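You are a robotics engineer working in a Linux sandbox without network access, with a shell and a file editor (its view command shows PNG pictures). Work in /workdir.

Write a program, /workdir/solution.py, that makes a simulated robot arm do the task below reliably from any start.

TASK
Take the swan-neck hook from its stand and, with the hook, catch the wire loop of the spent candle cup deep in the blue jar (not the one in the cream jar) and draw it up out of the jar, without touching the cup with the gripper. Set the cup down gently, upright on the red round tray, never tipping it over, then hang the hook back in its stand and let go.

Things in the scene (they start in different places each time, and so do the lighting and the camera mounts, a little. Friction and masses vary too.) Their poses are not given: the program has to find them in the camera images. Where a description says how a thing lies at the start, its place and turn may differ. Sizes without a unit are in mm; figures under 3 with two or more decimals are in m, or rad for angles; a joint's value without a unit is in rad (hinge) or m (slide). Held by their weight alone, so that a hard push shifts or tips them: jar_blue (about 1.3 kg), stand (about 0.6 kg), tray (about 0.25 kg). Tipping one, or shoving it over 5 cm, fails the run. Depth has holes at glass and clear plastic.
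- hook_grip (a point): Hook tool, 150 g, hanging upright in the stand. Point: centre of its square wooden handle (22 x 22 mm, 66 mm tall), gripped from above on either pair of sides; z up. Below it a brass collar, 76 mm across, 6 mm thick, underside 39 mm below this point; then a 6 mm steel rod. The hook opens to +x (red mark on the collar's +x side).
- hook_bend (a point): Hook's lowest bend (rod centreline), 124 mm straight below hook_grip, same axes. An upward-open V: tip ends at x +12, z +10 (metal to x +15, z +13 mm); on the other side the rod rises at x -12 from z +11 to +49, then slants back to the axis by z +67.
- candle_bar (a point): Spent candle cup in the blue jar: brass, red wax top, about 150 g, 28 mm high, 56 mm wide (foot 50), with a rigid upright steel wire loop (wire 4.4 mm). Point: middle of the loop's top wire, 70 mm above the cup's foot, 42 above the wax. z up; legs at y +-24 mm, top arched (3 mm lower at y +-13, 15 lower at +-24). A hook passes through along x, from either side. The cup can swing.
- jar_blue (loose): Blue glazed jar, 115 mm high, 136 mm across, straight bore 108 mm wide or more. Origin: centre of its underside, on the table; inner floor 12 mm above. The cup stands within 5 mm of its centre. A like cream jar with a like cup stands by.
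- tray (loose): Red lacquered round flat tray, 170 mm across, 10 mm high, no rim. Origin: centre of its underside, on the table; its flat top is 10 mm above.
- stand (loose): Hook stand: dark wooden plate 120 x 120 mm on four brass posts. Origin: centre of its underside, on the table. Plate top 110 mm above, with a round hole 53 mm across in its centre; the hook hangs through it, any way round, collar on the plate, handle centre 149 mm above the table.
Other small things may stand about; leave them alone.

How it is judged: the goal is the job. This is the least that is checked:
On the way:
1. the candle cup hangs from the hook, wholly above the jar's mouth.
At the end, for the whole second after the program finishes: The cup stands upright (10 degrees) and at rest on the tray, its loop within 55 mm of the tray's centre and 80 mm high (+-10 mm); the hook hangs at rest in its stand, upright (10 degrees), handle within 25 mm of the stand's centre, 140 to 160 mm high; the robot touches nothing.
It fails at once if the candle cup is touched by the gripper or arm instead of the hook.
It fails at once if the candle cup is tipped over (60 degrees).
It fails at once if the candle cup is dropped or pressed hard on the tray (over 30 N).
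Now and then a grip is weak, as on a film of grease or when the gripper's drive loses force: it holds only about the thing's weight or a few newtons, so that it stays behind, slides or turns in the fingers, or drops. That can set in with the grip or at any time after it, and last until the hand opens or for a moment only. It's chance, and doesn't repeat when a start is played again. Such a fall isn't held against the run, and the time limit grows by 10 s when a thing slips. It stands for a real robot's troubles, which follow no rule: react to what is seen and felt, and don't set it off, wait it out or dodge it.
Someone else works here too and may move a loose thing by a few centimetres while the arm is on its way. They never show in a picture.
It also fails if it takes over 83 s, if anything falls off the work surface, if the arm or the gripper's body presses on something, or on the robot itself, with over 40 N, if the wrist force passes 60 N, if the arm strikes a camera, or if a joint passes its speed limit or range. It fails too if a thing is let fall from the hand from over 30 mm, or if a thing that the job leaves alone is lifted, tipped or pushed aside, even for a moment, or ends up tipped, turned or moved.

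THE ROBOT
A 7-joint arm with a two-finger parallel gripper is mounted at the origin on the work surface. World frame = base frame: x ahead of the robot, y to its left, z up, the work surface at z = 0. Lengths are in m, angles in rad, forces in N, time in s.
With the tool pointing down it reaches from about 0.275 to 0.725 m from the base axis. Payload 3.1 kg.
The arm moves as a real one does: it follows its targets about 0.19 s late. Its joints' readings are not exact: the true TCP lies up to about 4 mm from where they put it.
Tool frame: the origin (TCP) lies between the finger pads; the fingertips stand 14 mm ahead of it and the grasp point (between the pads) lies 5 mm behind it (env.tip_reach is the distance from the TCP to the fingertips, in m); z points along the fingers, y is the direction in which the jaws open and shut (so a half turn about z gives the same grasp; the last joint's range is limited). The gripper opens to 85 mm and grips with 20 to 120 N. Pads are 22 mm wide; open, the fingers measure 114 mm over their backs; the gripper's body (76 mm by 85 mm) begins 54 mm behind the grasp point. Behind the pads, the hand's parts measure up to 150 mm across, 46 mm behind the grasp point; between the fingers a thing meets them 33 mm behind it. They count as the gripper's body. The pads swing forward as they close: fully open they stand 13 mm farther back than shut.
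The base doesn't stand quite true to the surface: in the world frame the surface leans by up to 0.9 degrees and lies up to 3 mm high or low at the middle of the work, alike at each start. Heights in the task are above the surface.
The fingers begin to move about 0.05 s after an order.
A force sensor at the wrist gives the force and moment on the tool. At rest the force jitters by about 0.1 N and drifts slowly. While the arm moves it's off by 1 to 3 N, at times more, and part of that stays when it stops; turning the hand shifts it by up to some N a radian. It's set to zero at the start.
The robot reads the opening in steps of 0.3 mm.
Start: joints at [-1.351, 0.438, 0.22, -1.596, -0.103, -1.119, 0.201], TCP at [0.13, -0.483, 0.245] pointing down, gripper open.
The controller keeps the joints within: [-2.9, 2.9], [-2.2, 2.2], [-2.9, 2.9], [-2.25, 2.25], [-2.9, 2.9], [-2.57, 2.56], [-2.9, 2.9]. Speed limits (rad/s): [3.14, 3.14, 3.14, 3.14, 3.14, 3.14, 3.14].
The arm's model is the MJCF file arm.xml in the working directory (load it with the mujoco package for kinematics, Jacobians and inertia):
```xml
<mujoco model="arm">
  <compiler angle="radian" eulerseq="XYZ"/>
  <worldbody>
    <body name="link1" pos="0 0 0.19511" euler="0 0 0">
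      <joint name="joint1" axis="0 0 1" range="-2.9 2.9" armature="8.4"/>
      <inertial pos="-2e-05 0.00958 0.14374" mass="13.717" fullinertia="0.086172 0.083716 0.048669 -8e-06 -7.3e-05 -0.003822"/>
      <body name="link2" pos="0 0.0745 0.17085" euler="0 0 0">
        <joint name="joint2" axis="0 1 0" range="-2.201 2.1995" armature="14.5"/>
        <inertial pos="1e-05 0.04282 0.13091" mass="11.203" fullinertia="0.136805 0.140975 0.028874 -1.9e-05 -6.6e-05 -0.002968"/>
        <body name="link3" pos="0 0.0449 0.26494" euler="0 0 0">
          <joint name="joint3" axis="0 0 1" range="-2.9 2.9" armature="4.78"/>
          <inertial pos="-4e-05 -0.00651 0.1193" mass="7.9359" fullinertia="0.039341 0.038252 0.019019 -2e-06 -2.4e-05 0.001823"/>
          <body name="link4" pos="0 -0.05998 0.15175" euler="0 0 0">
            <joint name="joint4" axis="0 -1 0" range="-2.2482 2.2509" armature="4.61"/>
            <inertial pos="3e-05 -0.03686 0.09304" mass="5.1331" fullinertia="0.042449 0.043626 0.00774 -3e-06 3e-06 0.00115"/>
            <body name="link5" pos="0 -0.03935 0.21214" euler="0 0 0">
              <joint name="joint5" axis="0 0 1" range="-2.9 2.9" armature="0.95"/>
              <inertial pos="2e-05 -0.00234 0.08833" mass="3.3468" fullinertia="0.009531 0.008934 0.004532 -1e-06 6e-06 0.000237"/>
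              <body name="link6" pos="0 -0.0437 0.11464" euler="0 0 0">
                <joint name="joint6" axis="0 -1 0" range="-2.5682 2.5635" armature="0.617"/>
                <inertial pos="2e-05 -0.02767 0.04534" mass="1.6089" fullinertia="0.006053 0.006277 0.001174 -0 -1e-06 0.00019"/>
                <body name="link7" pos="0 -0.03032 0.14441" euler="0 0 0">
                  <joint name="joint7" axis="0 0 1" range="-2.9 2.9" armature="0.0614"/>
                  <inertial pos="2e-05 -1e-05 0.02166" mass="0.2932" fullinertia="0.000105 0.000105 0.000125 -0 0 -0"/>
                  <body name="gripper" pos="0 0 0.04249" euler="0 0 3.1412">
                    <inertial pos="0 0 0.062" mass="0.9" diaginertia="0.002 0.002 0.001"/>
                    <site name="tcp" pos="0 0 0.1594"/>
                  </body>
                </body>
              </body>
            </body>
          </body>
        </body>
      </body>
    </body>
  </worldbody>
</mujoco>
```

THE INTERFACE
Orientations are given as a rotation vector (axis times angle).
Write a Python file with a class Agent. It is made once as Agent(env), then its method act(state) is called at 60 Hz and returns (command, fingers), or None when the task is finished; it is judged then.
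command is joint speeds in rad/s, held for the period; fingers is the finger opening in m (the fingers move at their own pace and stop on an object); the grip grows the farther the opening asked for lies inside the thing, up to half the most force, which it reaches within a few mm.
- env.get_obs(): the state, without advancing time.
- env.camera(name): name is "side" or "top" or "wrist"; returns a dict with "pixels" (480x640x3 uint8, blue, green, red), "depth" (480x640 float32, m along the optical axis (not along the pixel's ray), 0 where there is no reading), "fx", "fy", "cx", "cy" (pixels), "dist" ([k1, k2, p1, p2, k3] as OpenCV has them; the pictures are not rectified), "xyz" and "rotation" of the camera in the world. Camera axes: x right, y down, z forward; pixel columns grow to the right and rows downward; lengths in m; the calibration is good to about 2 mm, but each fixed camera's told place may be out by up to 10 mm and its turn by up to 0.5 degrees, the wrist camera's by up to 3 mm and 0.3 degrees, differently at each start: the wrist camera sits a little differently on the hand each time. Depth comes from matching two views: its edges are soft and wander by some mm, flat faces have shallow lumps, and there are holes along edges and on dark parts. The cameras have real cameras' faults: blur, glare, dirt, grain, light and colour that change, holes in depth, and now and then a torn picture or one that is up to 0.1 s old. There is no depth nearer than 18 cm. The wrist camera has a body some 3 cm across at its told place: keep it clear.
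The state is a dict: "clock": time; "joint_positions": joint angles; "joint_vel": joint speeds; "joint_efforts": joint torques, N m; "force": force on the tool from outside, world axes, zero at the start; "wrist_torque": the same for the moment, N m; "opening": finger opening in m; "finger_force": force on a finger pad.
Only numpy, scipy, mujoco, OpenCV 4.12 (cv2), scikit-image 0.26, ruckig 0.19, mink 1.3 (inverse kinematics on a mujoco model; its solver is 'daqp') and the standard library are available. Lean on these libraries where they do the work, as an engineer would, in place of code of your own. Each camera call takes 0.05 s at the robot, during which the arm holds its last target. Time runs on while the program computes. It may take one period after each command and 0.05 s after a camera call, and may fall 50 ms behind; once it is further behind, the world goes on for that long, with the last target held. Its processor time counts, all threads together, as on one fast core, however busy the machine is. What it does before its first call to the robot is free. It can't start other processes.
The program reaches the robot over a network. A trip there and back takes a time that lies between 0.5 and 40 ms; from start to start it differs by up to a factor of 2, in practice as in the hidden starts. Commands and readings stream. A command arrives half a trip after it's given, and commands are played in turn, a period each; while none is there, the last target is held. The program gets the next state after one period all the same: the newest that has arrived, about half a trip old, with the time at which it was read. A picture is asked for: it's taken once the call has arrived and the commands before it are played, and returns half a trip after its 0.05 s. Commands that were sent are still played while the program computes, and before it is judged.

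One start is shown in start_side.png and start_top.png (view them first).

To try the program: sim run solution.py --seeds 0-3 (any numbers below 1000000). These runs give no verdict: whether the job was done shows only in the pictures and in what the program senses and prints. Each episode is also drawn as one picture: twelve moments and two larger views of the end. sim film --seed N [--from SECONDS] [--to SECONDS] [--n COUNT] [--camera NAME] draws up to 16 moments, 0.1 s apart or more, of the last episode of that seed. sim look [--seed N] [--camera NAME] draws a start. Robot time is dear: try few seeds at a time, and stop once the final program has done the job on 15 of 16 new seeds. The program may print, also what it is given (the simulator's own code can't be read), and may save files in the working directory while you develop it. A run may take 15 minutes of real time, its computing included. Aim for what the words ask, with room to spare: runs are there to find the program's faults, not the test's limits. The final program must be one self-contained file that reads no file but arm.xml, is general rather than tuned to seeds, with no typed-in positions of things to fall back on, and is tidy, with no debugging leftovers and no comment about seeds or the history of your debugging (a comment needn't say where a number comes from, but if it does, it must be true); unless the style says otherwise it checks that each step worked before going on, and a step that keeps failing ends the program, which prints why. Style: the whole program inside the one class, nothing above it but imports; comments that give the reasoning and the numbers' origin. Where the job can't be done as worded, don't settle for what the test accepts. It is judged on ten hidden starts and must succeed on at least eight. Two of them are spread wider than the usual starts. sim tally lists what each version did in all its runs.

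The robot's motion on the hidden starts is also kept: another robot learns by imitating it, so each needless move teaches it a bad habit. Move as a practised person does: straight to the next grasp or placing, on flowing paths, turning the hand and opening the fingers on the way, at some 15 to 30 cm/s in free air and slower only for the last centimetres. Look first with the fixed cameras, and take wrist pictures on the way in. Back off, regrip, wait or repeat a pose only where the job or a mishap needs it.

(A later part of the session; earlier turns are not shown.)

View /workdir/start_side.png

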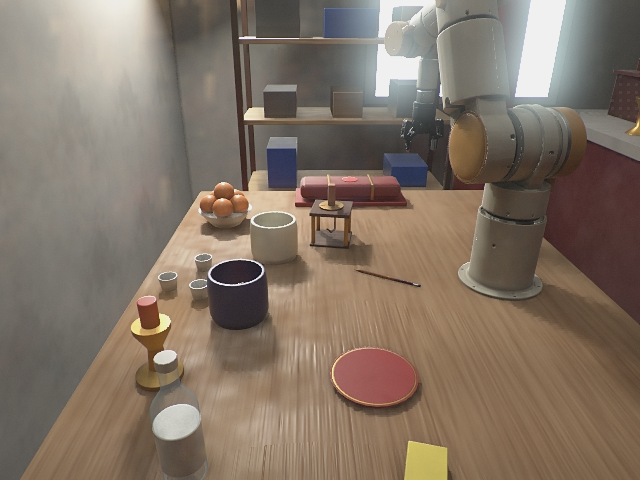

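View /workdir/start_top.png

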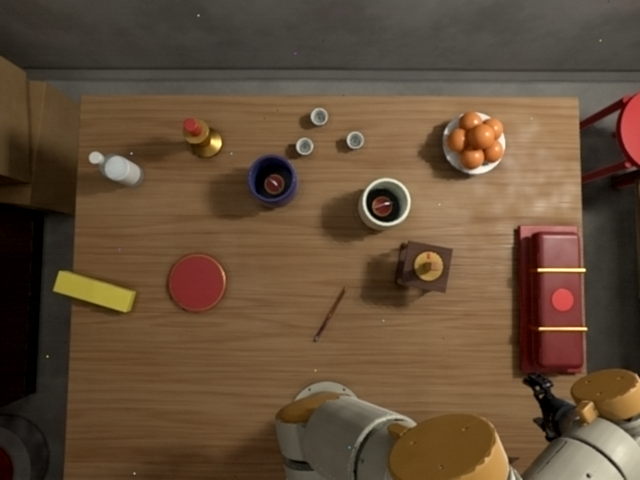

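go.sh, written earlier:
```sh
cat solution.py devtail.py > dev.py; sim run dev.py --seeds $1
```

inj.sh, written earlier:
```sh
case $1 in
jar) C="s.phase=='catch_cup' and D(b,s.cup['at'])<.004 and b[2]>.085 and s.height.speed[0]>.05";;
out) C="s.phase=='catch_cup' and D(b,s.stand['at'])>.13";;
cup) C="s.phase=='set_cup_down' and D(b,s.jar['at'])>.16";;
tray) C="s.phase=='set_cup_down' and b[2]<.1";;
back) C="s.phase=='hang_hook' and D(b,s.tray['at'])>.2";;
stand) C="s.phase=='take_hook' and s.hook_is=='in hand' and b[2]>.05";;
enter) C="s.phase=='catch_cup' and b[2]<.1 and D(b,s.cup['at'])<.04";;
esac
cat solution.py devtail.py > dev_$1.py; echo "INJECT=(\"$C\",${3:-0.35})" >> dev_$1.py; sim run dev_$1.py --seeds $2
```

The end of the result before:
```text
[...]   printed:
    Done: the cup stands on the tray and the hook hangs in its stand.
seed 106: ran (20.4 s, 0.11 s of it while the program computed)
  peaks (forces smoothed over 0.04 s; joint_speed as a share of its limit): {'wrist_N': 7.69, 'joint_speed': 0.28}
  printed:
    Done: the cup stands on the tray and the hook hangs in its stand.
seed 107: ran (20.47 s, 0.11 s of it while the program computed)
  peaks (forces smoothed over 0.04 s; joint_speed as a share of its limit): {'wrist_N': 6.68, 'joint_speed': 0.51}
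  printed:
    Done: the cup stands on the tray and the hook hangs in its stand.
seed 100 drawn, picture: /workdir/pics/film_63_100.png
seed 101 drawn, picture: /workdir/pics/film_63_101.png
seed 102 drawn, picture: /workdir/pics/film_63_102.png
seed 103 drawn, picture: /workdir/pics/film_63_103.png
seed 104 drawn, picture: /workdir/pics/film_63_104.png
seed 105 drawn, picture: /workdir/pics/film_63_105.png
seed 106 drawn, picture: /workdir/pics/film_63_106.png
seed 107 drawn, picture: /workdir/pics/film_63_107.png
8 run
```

```bash
cd /workdir; sim film --seed 102 --from 2.8 --to 11 --n 16 --camera wrist; sim run solution.py --seeds 108-115
```

```text
picture: /workdir/pics/part_2_102.png
seed 108: ran (18.67 s, 0.12 s of it while the program computed)
  peaks (forces smoothed over 0.04 s; joint_speed as a share of its limit): {'wrist_N': 3.49, 'joint_speed': 0.28}; upsets: ['tray was moved 27 mm at 9.6 s']
  printed:
    Done: the cup stands on the tray and the hook hangs in its stand.
seed 109: ran (20.09 s, 0.11 s of it while the program computed)
  peaks (forces smoothed over 0.04 s; joint_speed as a share of its limit): {'wrist_N': 8.21, 'joint_speed': 0.4}
  printed:
    Done: the cup stands on the tray and the hook hangs in its stand.
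seed 110: ran (19.02 s, 0.1 s of it while the program computed)
  peaks (forces smoothed over 0.04 s; joint_speed as a share of its limit): {'wrist_N': 7.98, 'joint_speed': 0.42}
  printed:
    Done: the cup stands on the tray and the hook hangs in its stand.
seed 111: ran (16.88 s, 0.11 s of it while the program computed)
  peaks (forces smoothed over 0.04 s; joint_speed as a share of its limit): {'wrist_N': 6.78, 'joint_speed': 0.38}
  printed:
    Done: the cup stands on the tray and the hook hangs in its stand.
seed 112: ran (19.77 s, 0.15 s of it while the program computed)
  peaks (forces smoothed over 0.04 s; joint_speed as a share of its limit): {'wrist_N': 8.74, 'joint_speed': 0.28}
  printed:
    Done: the cup stands on the tray and the hook hangs in its stand.
seed 113: ran (20.12 s, 0.16 s of it while the program computed)
  peaks (forces smoothed over 0.04 s; joint_speed as a share of its limit): {'wrist_N': 9.35, 'joint_speed': 0.51}
  printed:
    Done: the cup stands on the tray and the hook hangs in its stand.
seed 114: ran (16.97 s, 0.17 s of it while the program computed)
  peaks (forces smoothed over 0.04 s; joint_speed as a share of its limit): {'wrist_N': 6.82, 'joint_speed': 0.35}
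  printed:
    Done: the cup stands on the tray and the hook hangs in its stand.
seed 115: ran (19.02 s, 0.2 s of it while the program computed)
  peaks (forces smoothed over 0.04 s; joint_speed as a share of its limit): {'wrist_N': 10.59, 'joint_speed': 0.51}
  printed:
    Done: the cup stands on the tray and the hook hangs in its stand.
seed 108 drawn, picture: /workdir/pics/film_71_108.png
seed 109 drawn, picture: /workdir/pics/film_71_109.png
seed 110 drawn, picture: /workdir/pics/film_71_110.png
seed 111 drawn, picture: /workdir/pics/film_71_111.png
seed 112 drawn, picture: /workdir/pics/film_71_112.png
seed 113 drawn, picture: /workdir/pics/film_71_113.png
seed 114 drawn, picture: /workdir/pics/film_71_114.png
seed 115 drawn, picture: /workdir/pics/film_71_115.png
8 run
```

```bash
cd /workdir; python -c "
import cv2,numpy as np
for n,(k,r) in enumerate(((63,range(100,108)),(71,range(108,116)))):
    im=[cv2.resize(cv2.imread(f'pics/film_{k}_{s}.png')[675:],None,fx=.82,fy=.82) for s in r]
    cv2.imwrite(f'm{n}.png',np.vstack([np.hstack(im[i:i+2]) for i in range(0,8,2)]))"; sim tally | tail -25
```

View /workdir/m0.png

View /workdir/m1.png

View /workdir/pics/part_2_102.png

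```text
versions 1-12: 43 runs
version 13, dev_back.py: 1 runs, on seeds 17; peak wrist force 4 N, highest fall 106 mm, largest shift of a thing to be left alone 0 mm
version 14, dev_cup.py: 1 runs, on seeds 14; peak wrist force 30 N, highest fall 155 mm, largest shift of a thing to be left alone 0 mm
version 15, dev_jar.py: 1 runs, on seeds 13; peak wrist force 8 N, highest fall 34 mm, largest shift of a thing to be left alone 0 mm
version 16, dev_cup.py: 1 runs, on seeds 14; peak wrist force 7 N, highest fall 139 mm, largest shift of a thing to be left alone 0 mm
version 17, dev_tray.py: 1 runs, on seeds 11; peak wrist force 9 N, highest fall 36 mm, largest shift of a thing to be left alone 0 mm
version 18, dev_out.py: 1 runs, on seeds 16; peak wrist force 7 N, highest fall 101 mm, largest shift of a thing to be left alone 0 mm
version 19, dev_q.py: 2 runs, on seeds 19-20; peak wrist force 6 N, highest fall 2 mm, largest shift of a thing to be left alone 0 mm
version 20, dev_out.py: 1 runs, on seeds 21; peak wrist force 8 N, highest fall 3 mm, largest shift of a thing to be left alone 0 mm
version 21, dev_cup.py: 1 runs, on seeds 22; peak wrist force 6 N, highest fall 28 mm, largest shift of a thing to be left alone 0 mm
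version 22, dev_stand.py: 1 runs, on seeds 23; peak wrist force 9 N, highest fall 16 mm, largest shift of a thing to be left alone 0 mm
version 23, dev_q2.py: 1 runs, on seeds 20; peak wrist force 6 N, highest fall 2 mm, largest shift of a thing to be left alone 0 mm
version 24, solution.py as it stands: 16 runs, on seeds 100-115; peak wrist force 11 N, highest fall 2 mm, largest shift of a thing to be left alone 0 mm
```

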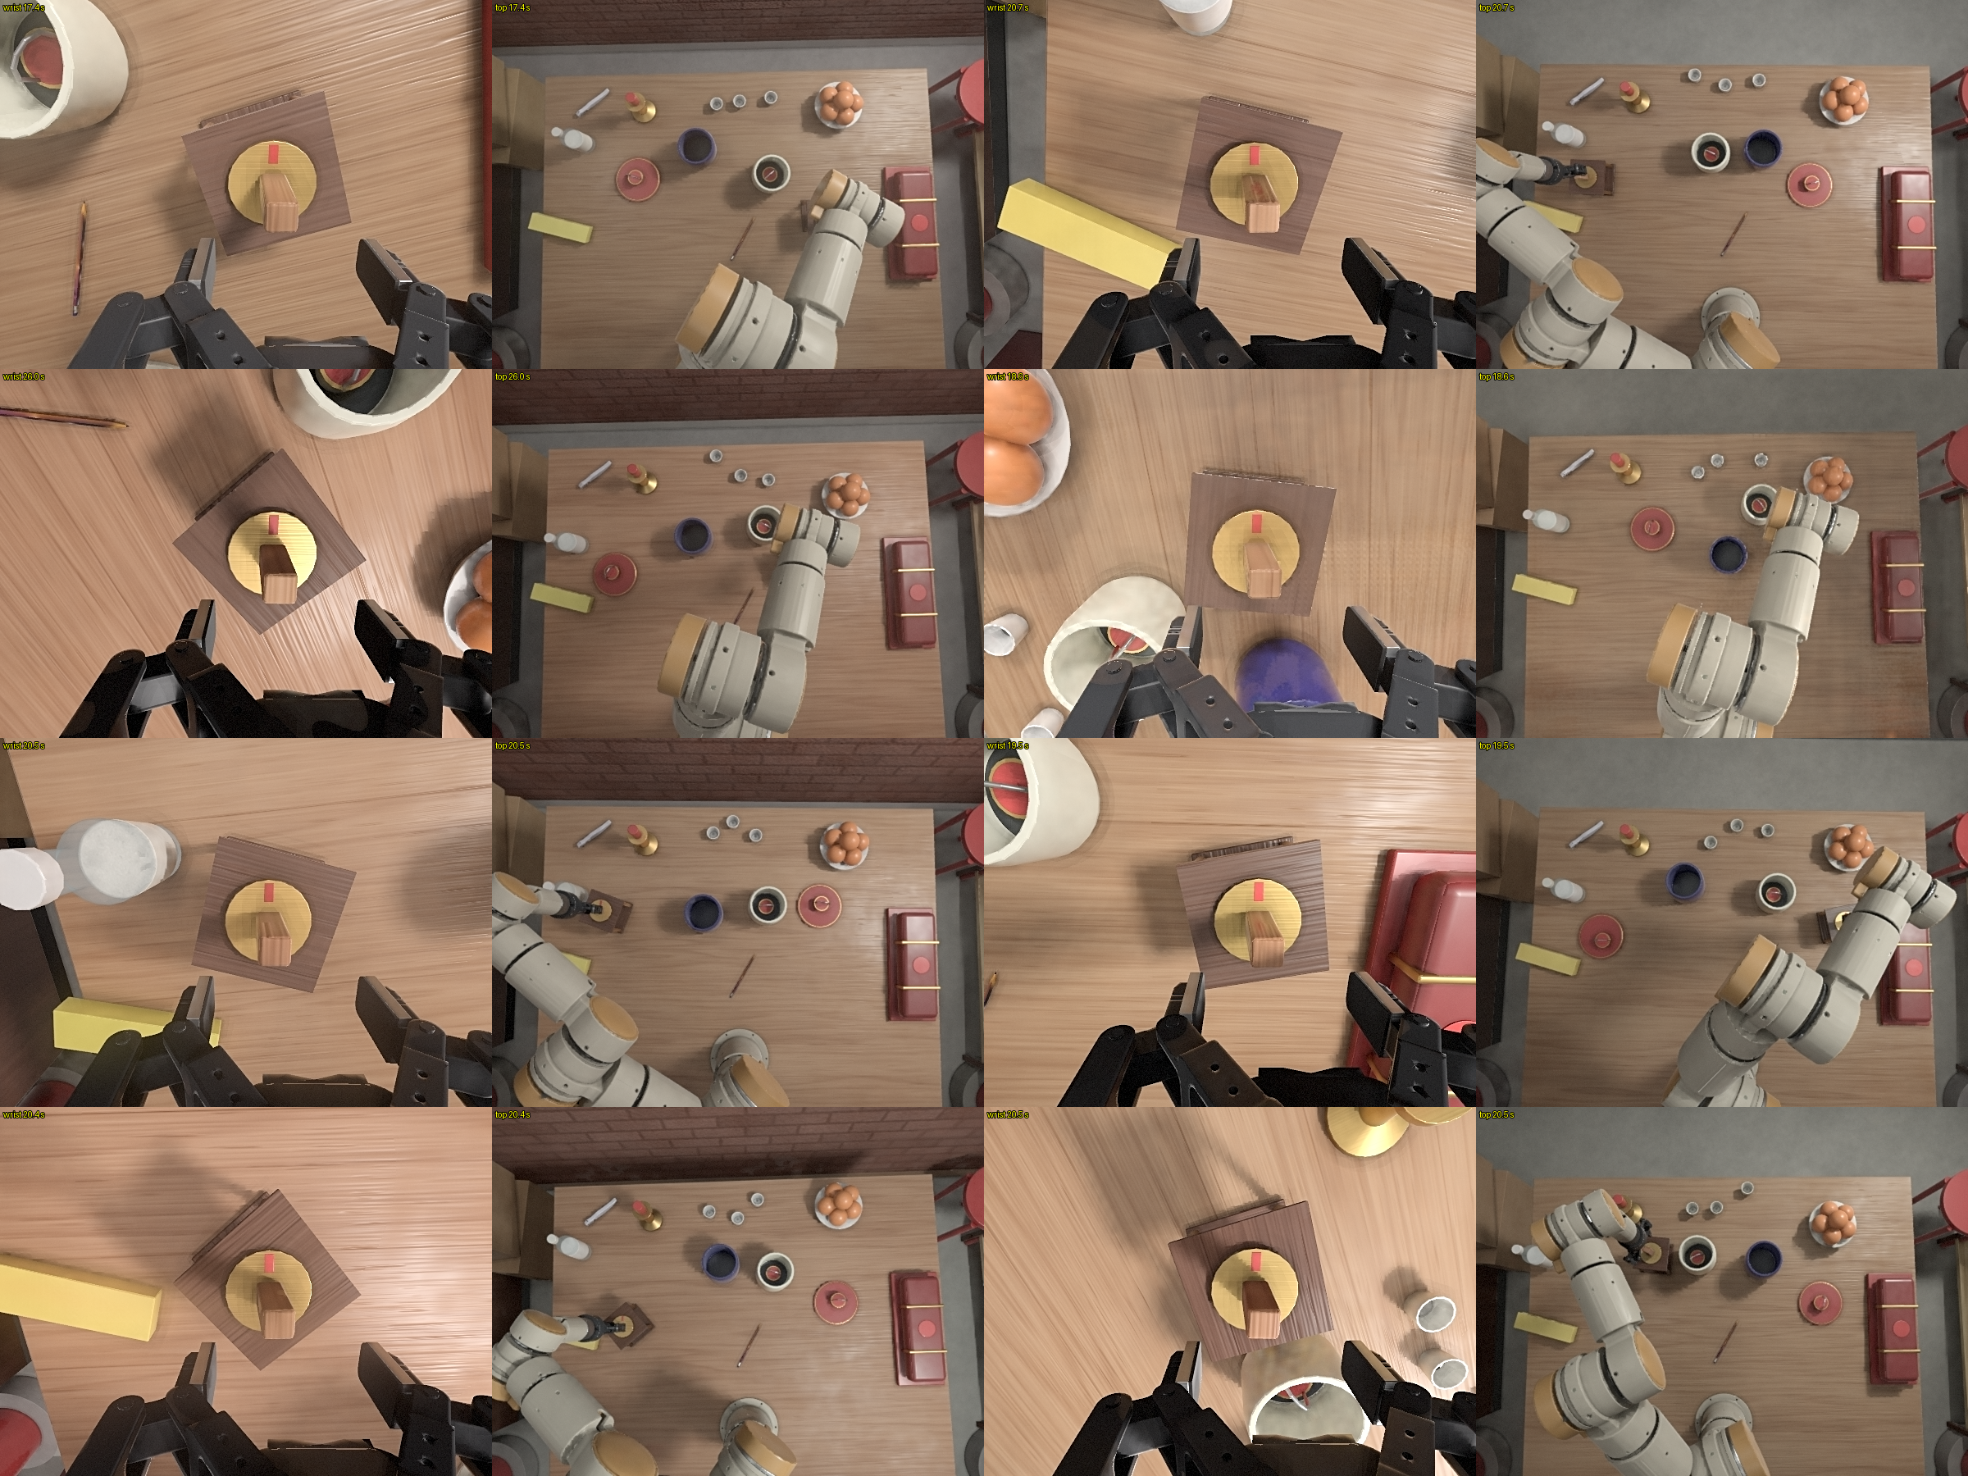

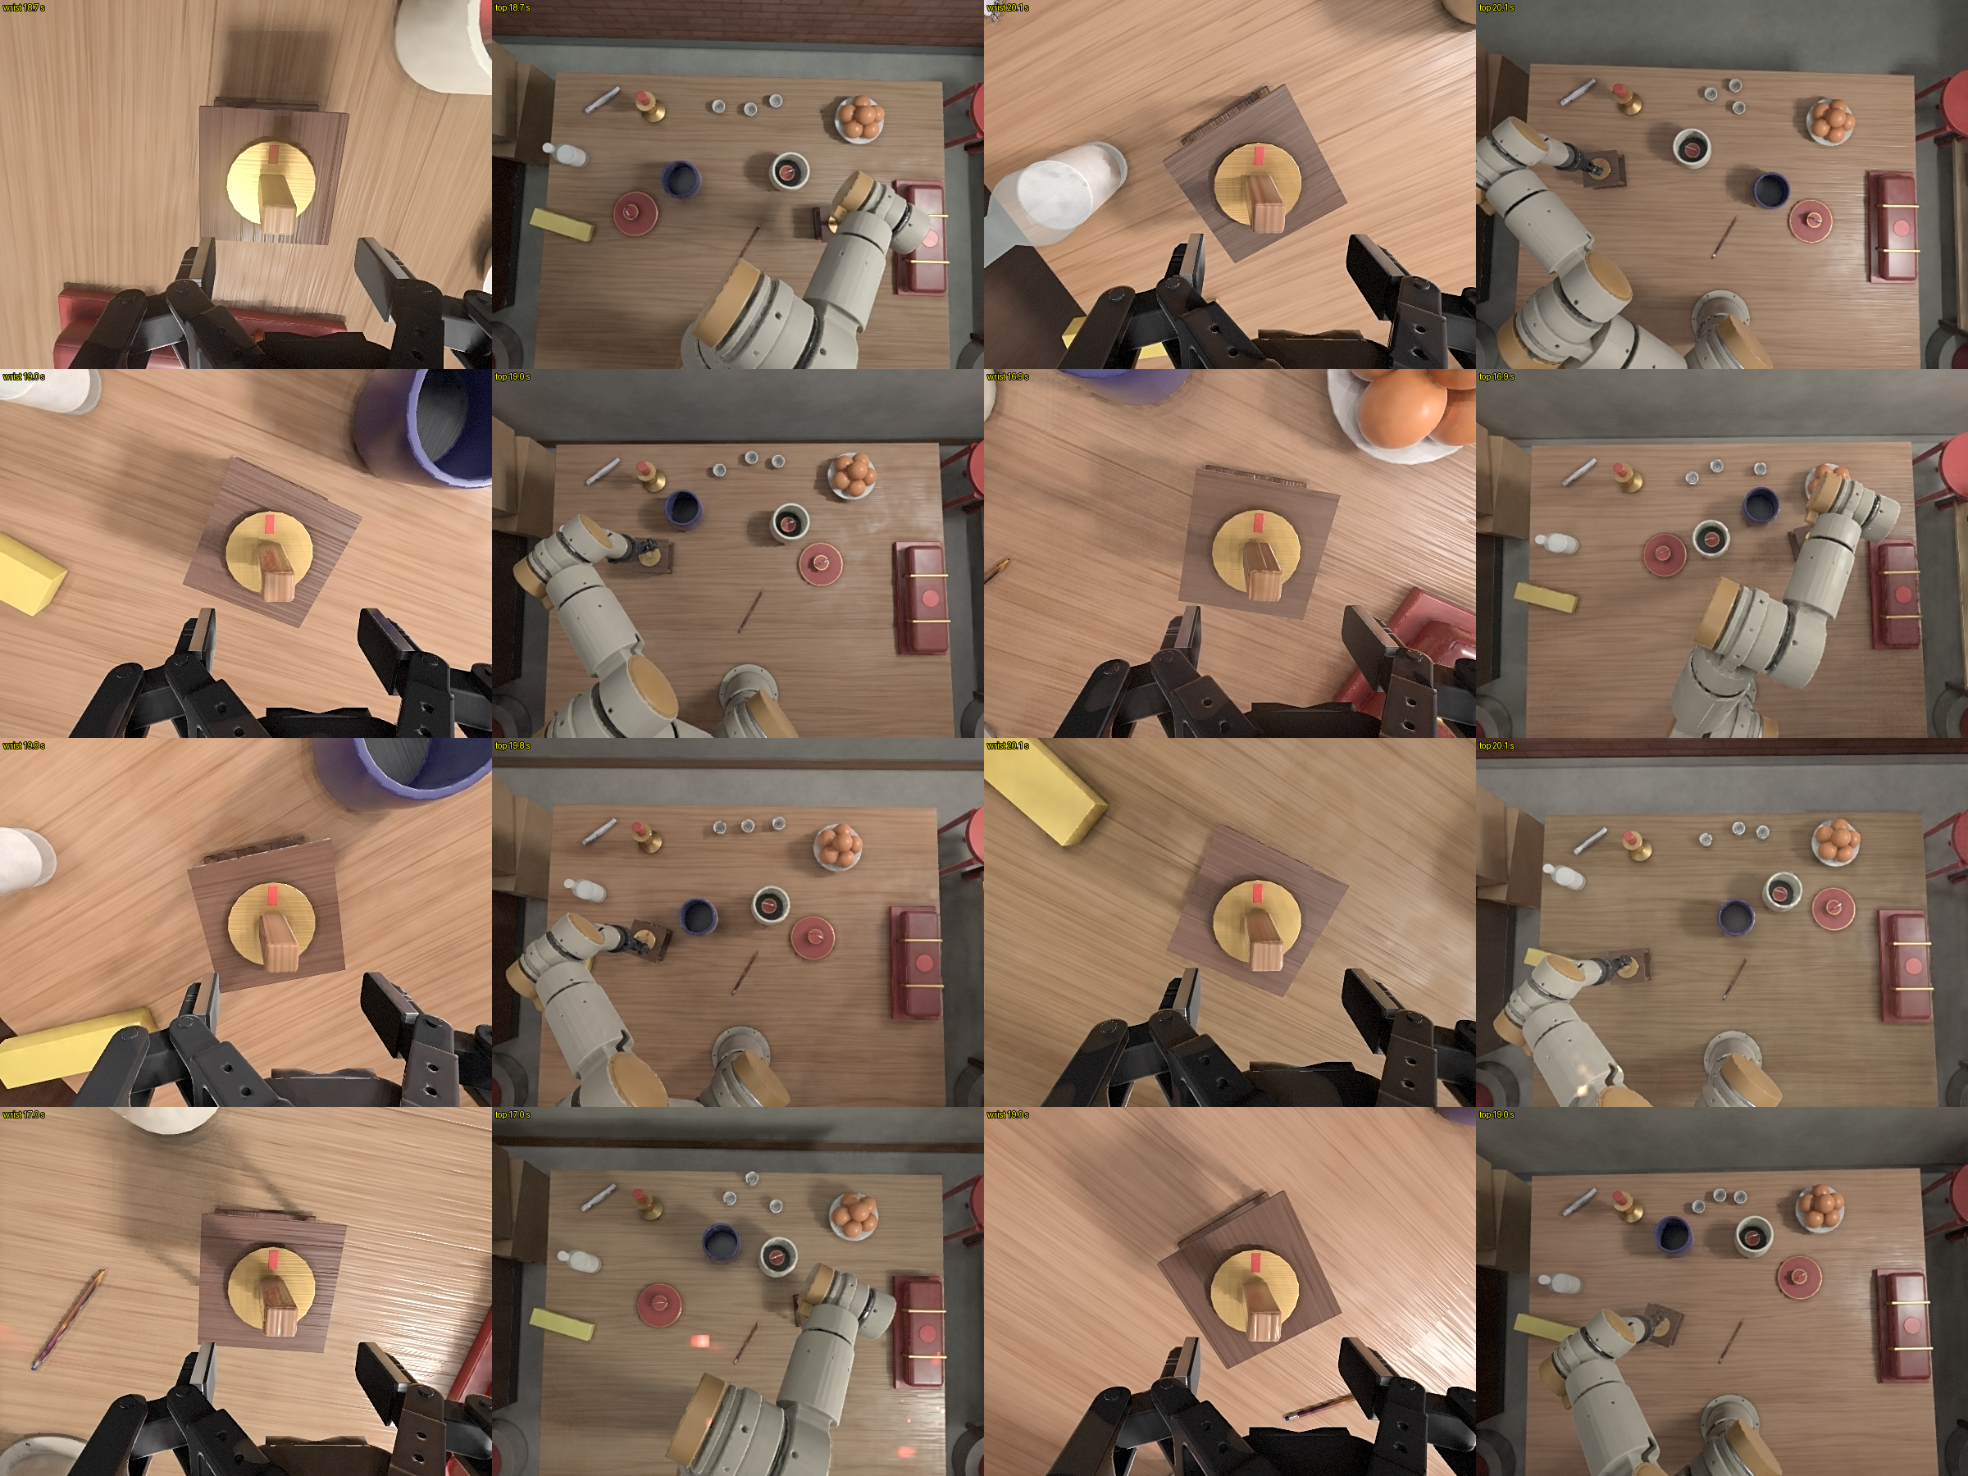

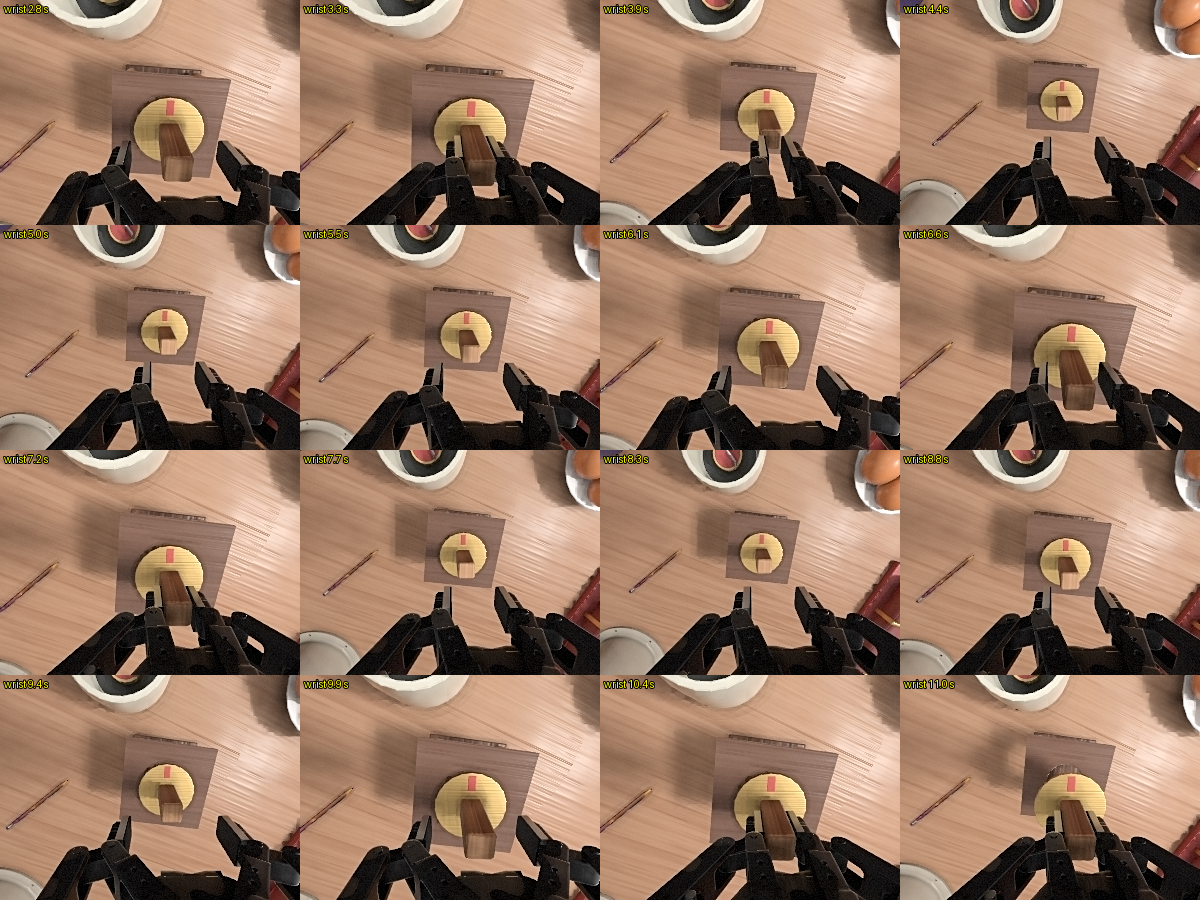

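```bash
cd /workdir; grep -nE "dbg|seed|pickle|open\(|TODO|print\(" solution.py; head -14 solution.py; grep -cE "^(class|def) " solution.py; rm -rf old runs data dev*.py dbgsol.py t[0-9]*.py v[0-9].py per.py grab.py u.py show.py plot.py go.sh inj.sh m*.png __pycache__; ls; sim tally | tail -1
```

```text
154:                print(f'Giving up: four tries at "{name}" have not done it.')
161:                print(f"{self.state['clock']:.1f} s, {name}: {why}.")
164:        print('Done: the cup stands on the tray and the hook hangs in its stand.')
import itertools

import cv2
import mink
import mujoco
import numpy as np
import ruckig
from scipy import fft, ndimage
from scipy.optimize import least_squares
from scipy.spatial import cKDTree
from scipy.spatial.transform import Rotation
from skimage.feature import peak_local_max


1
arm.xml
pics
solution.py
start_side.png
start_top.png
version 24, solution.py as it stands: 16 runs, on seeds 100-115; peak wrist force 11 N, highest fall 2 mm, largest shift of a thing to be left alone 0 mm
```

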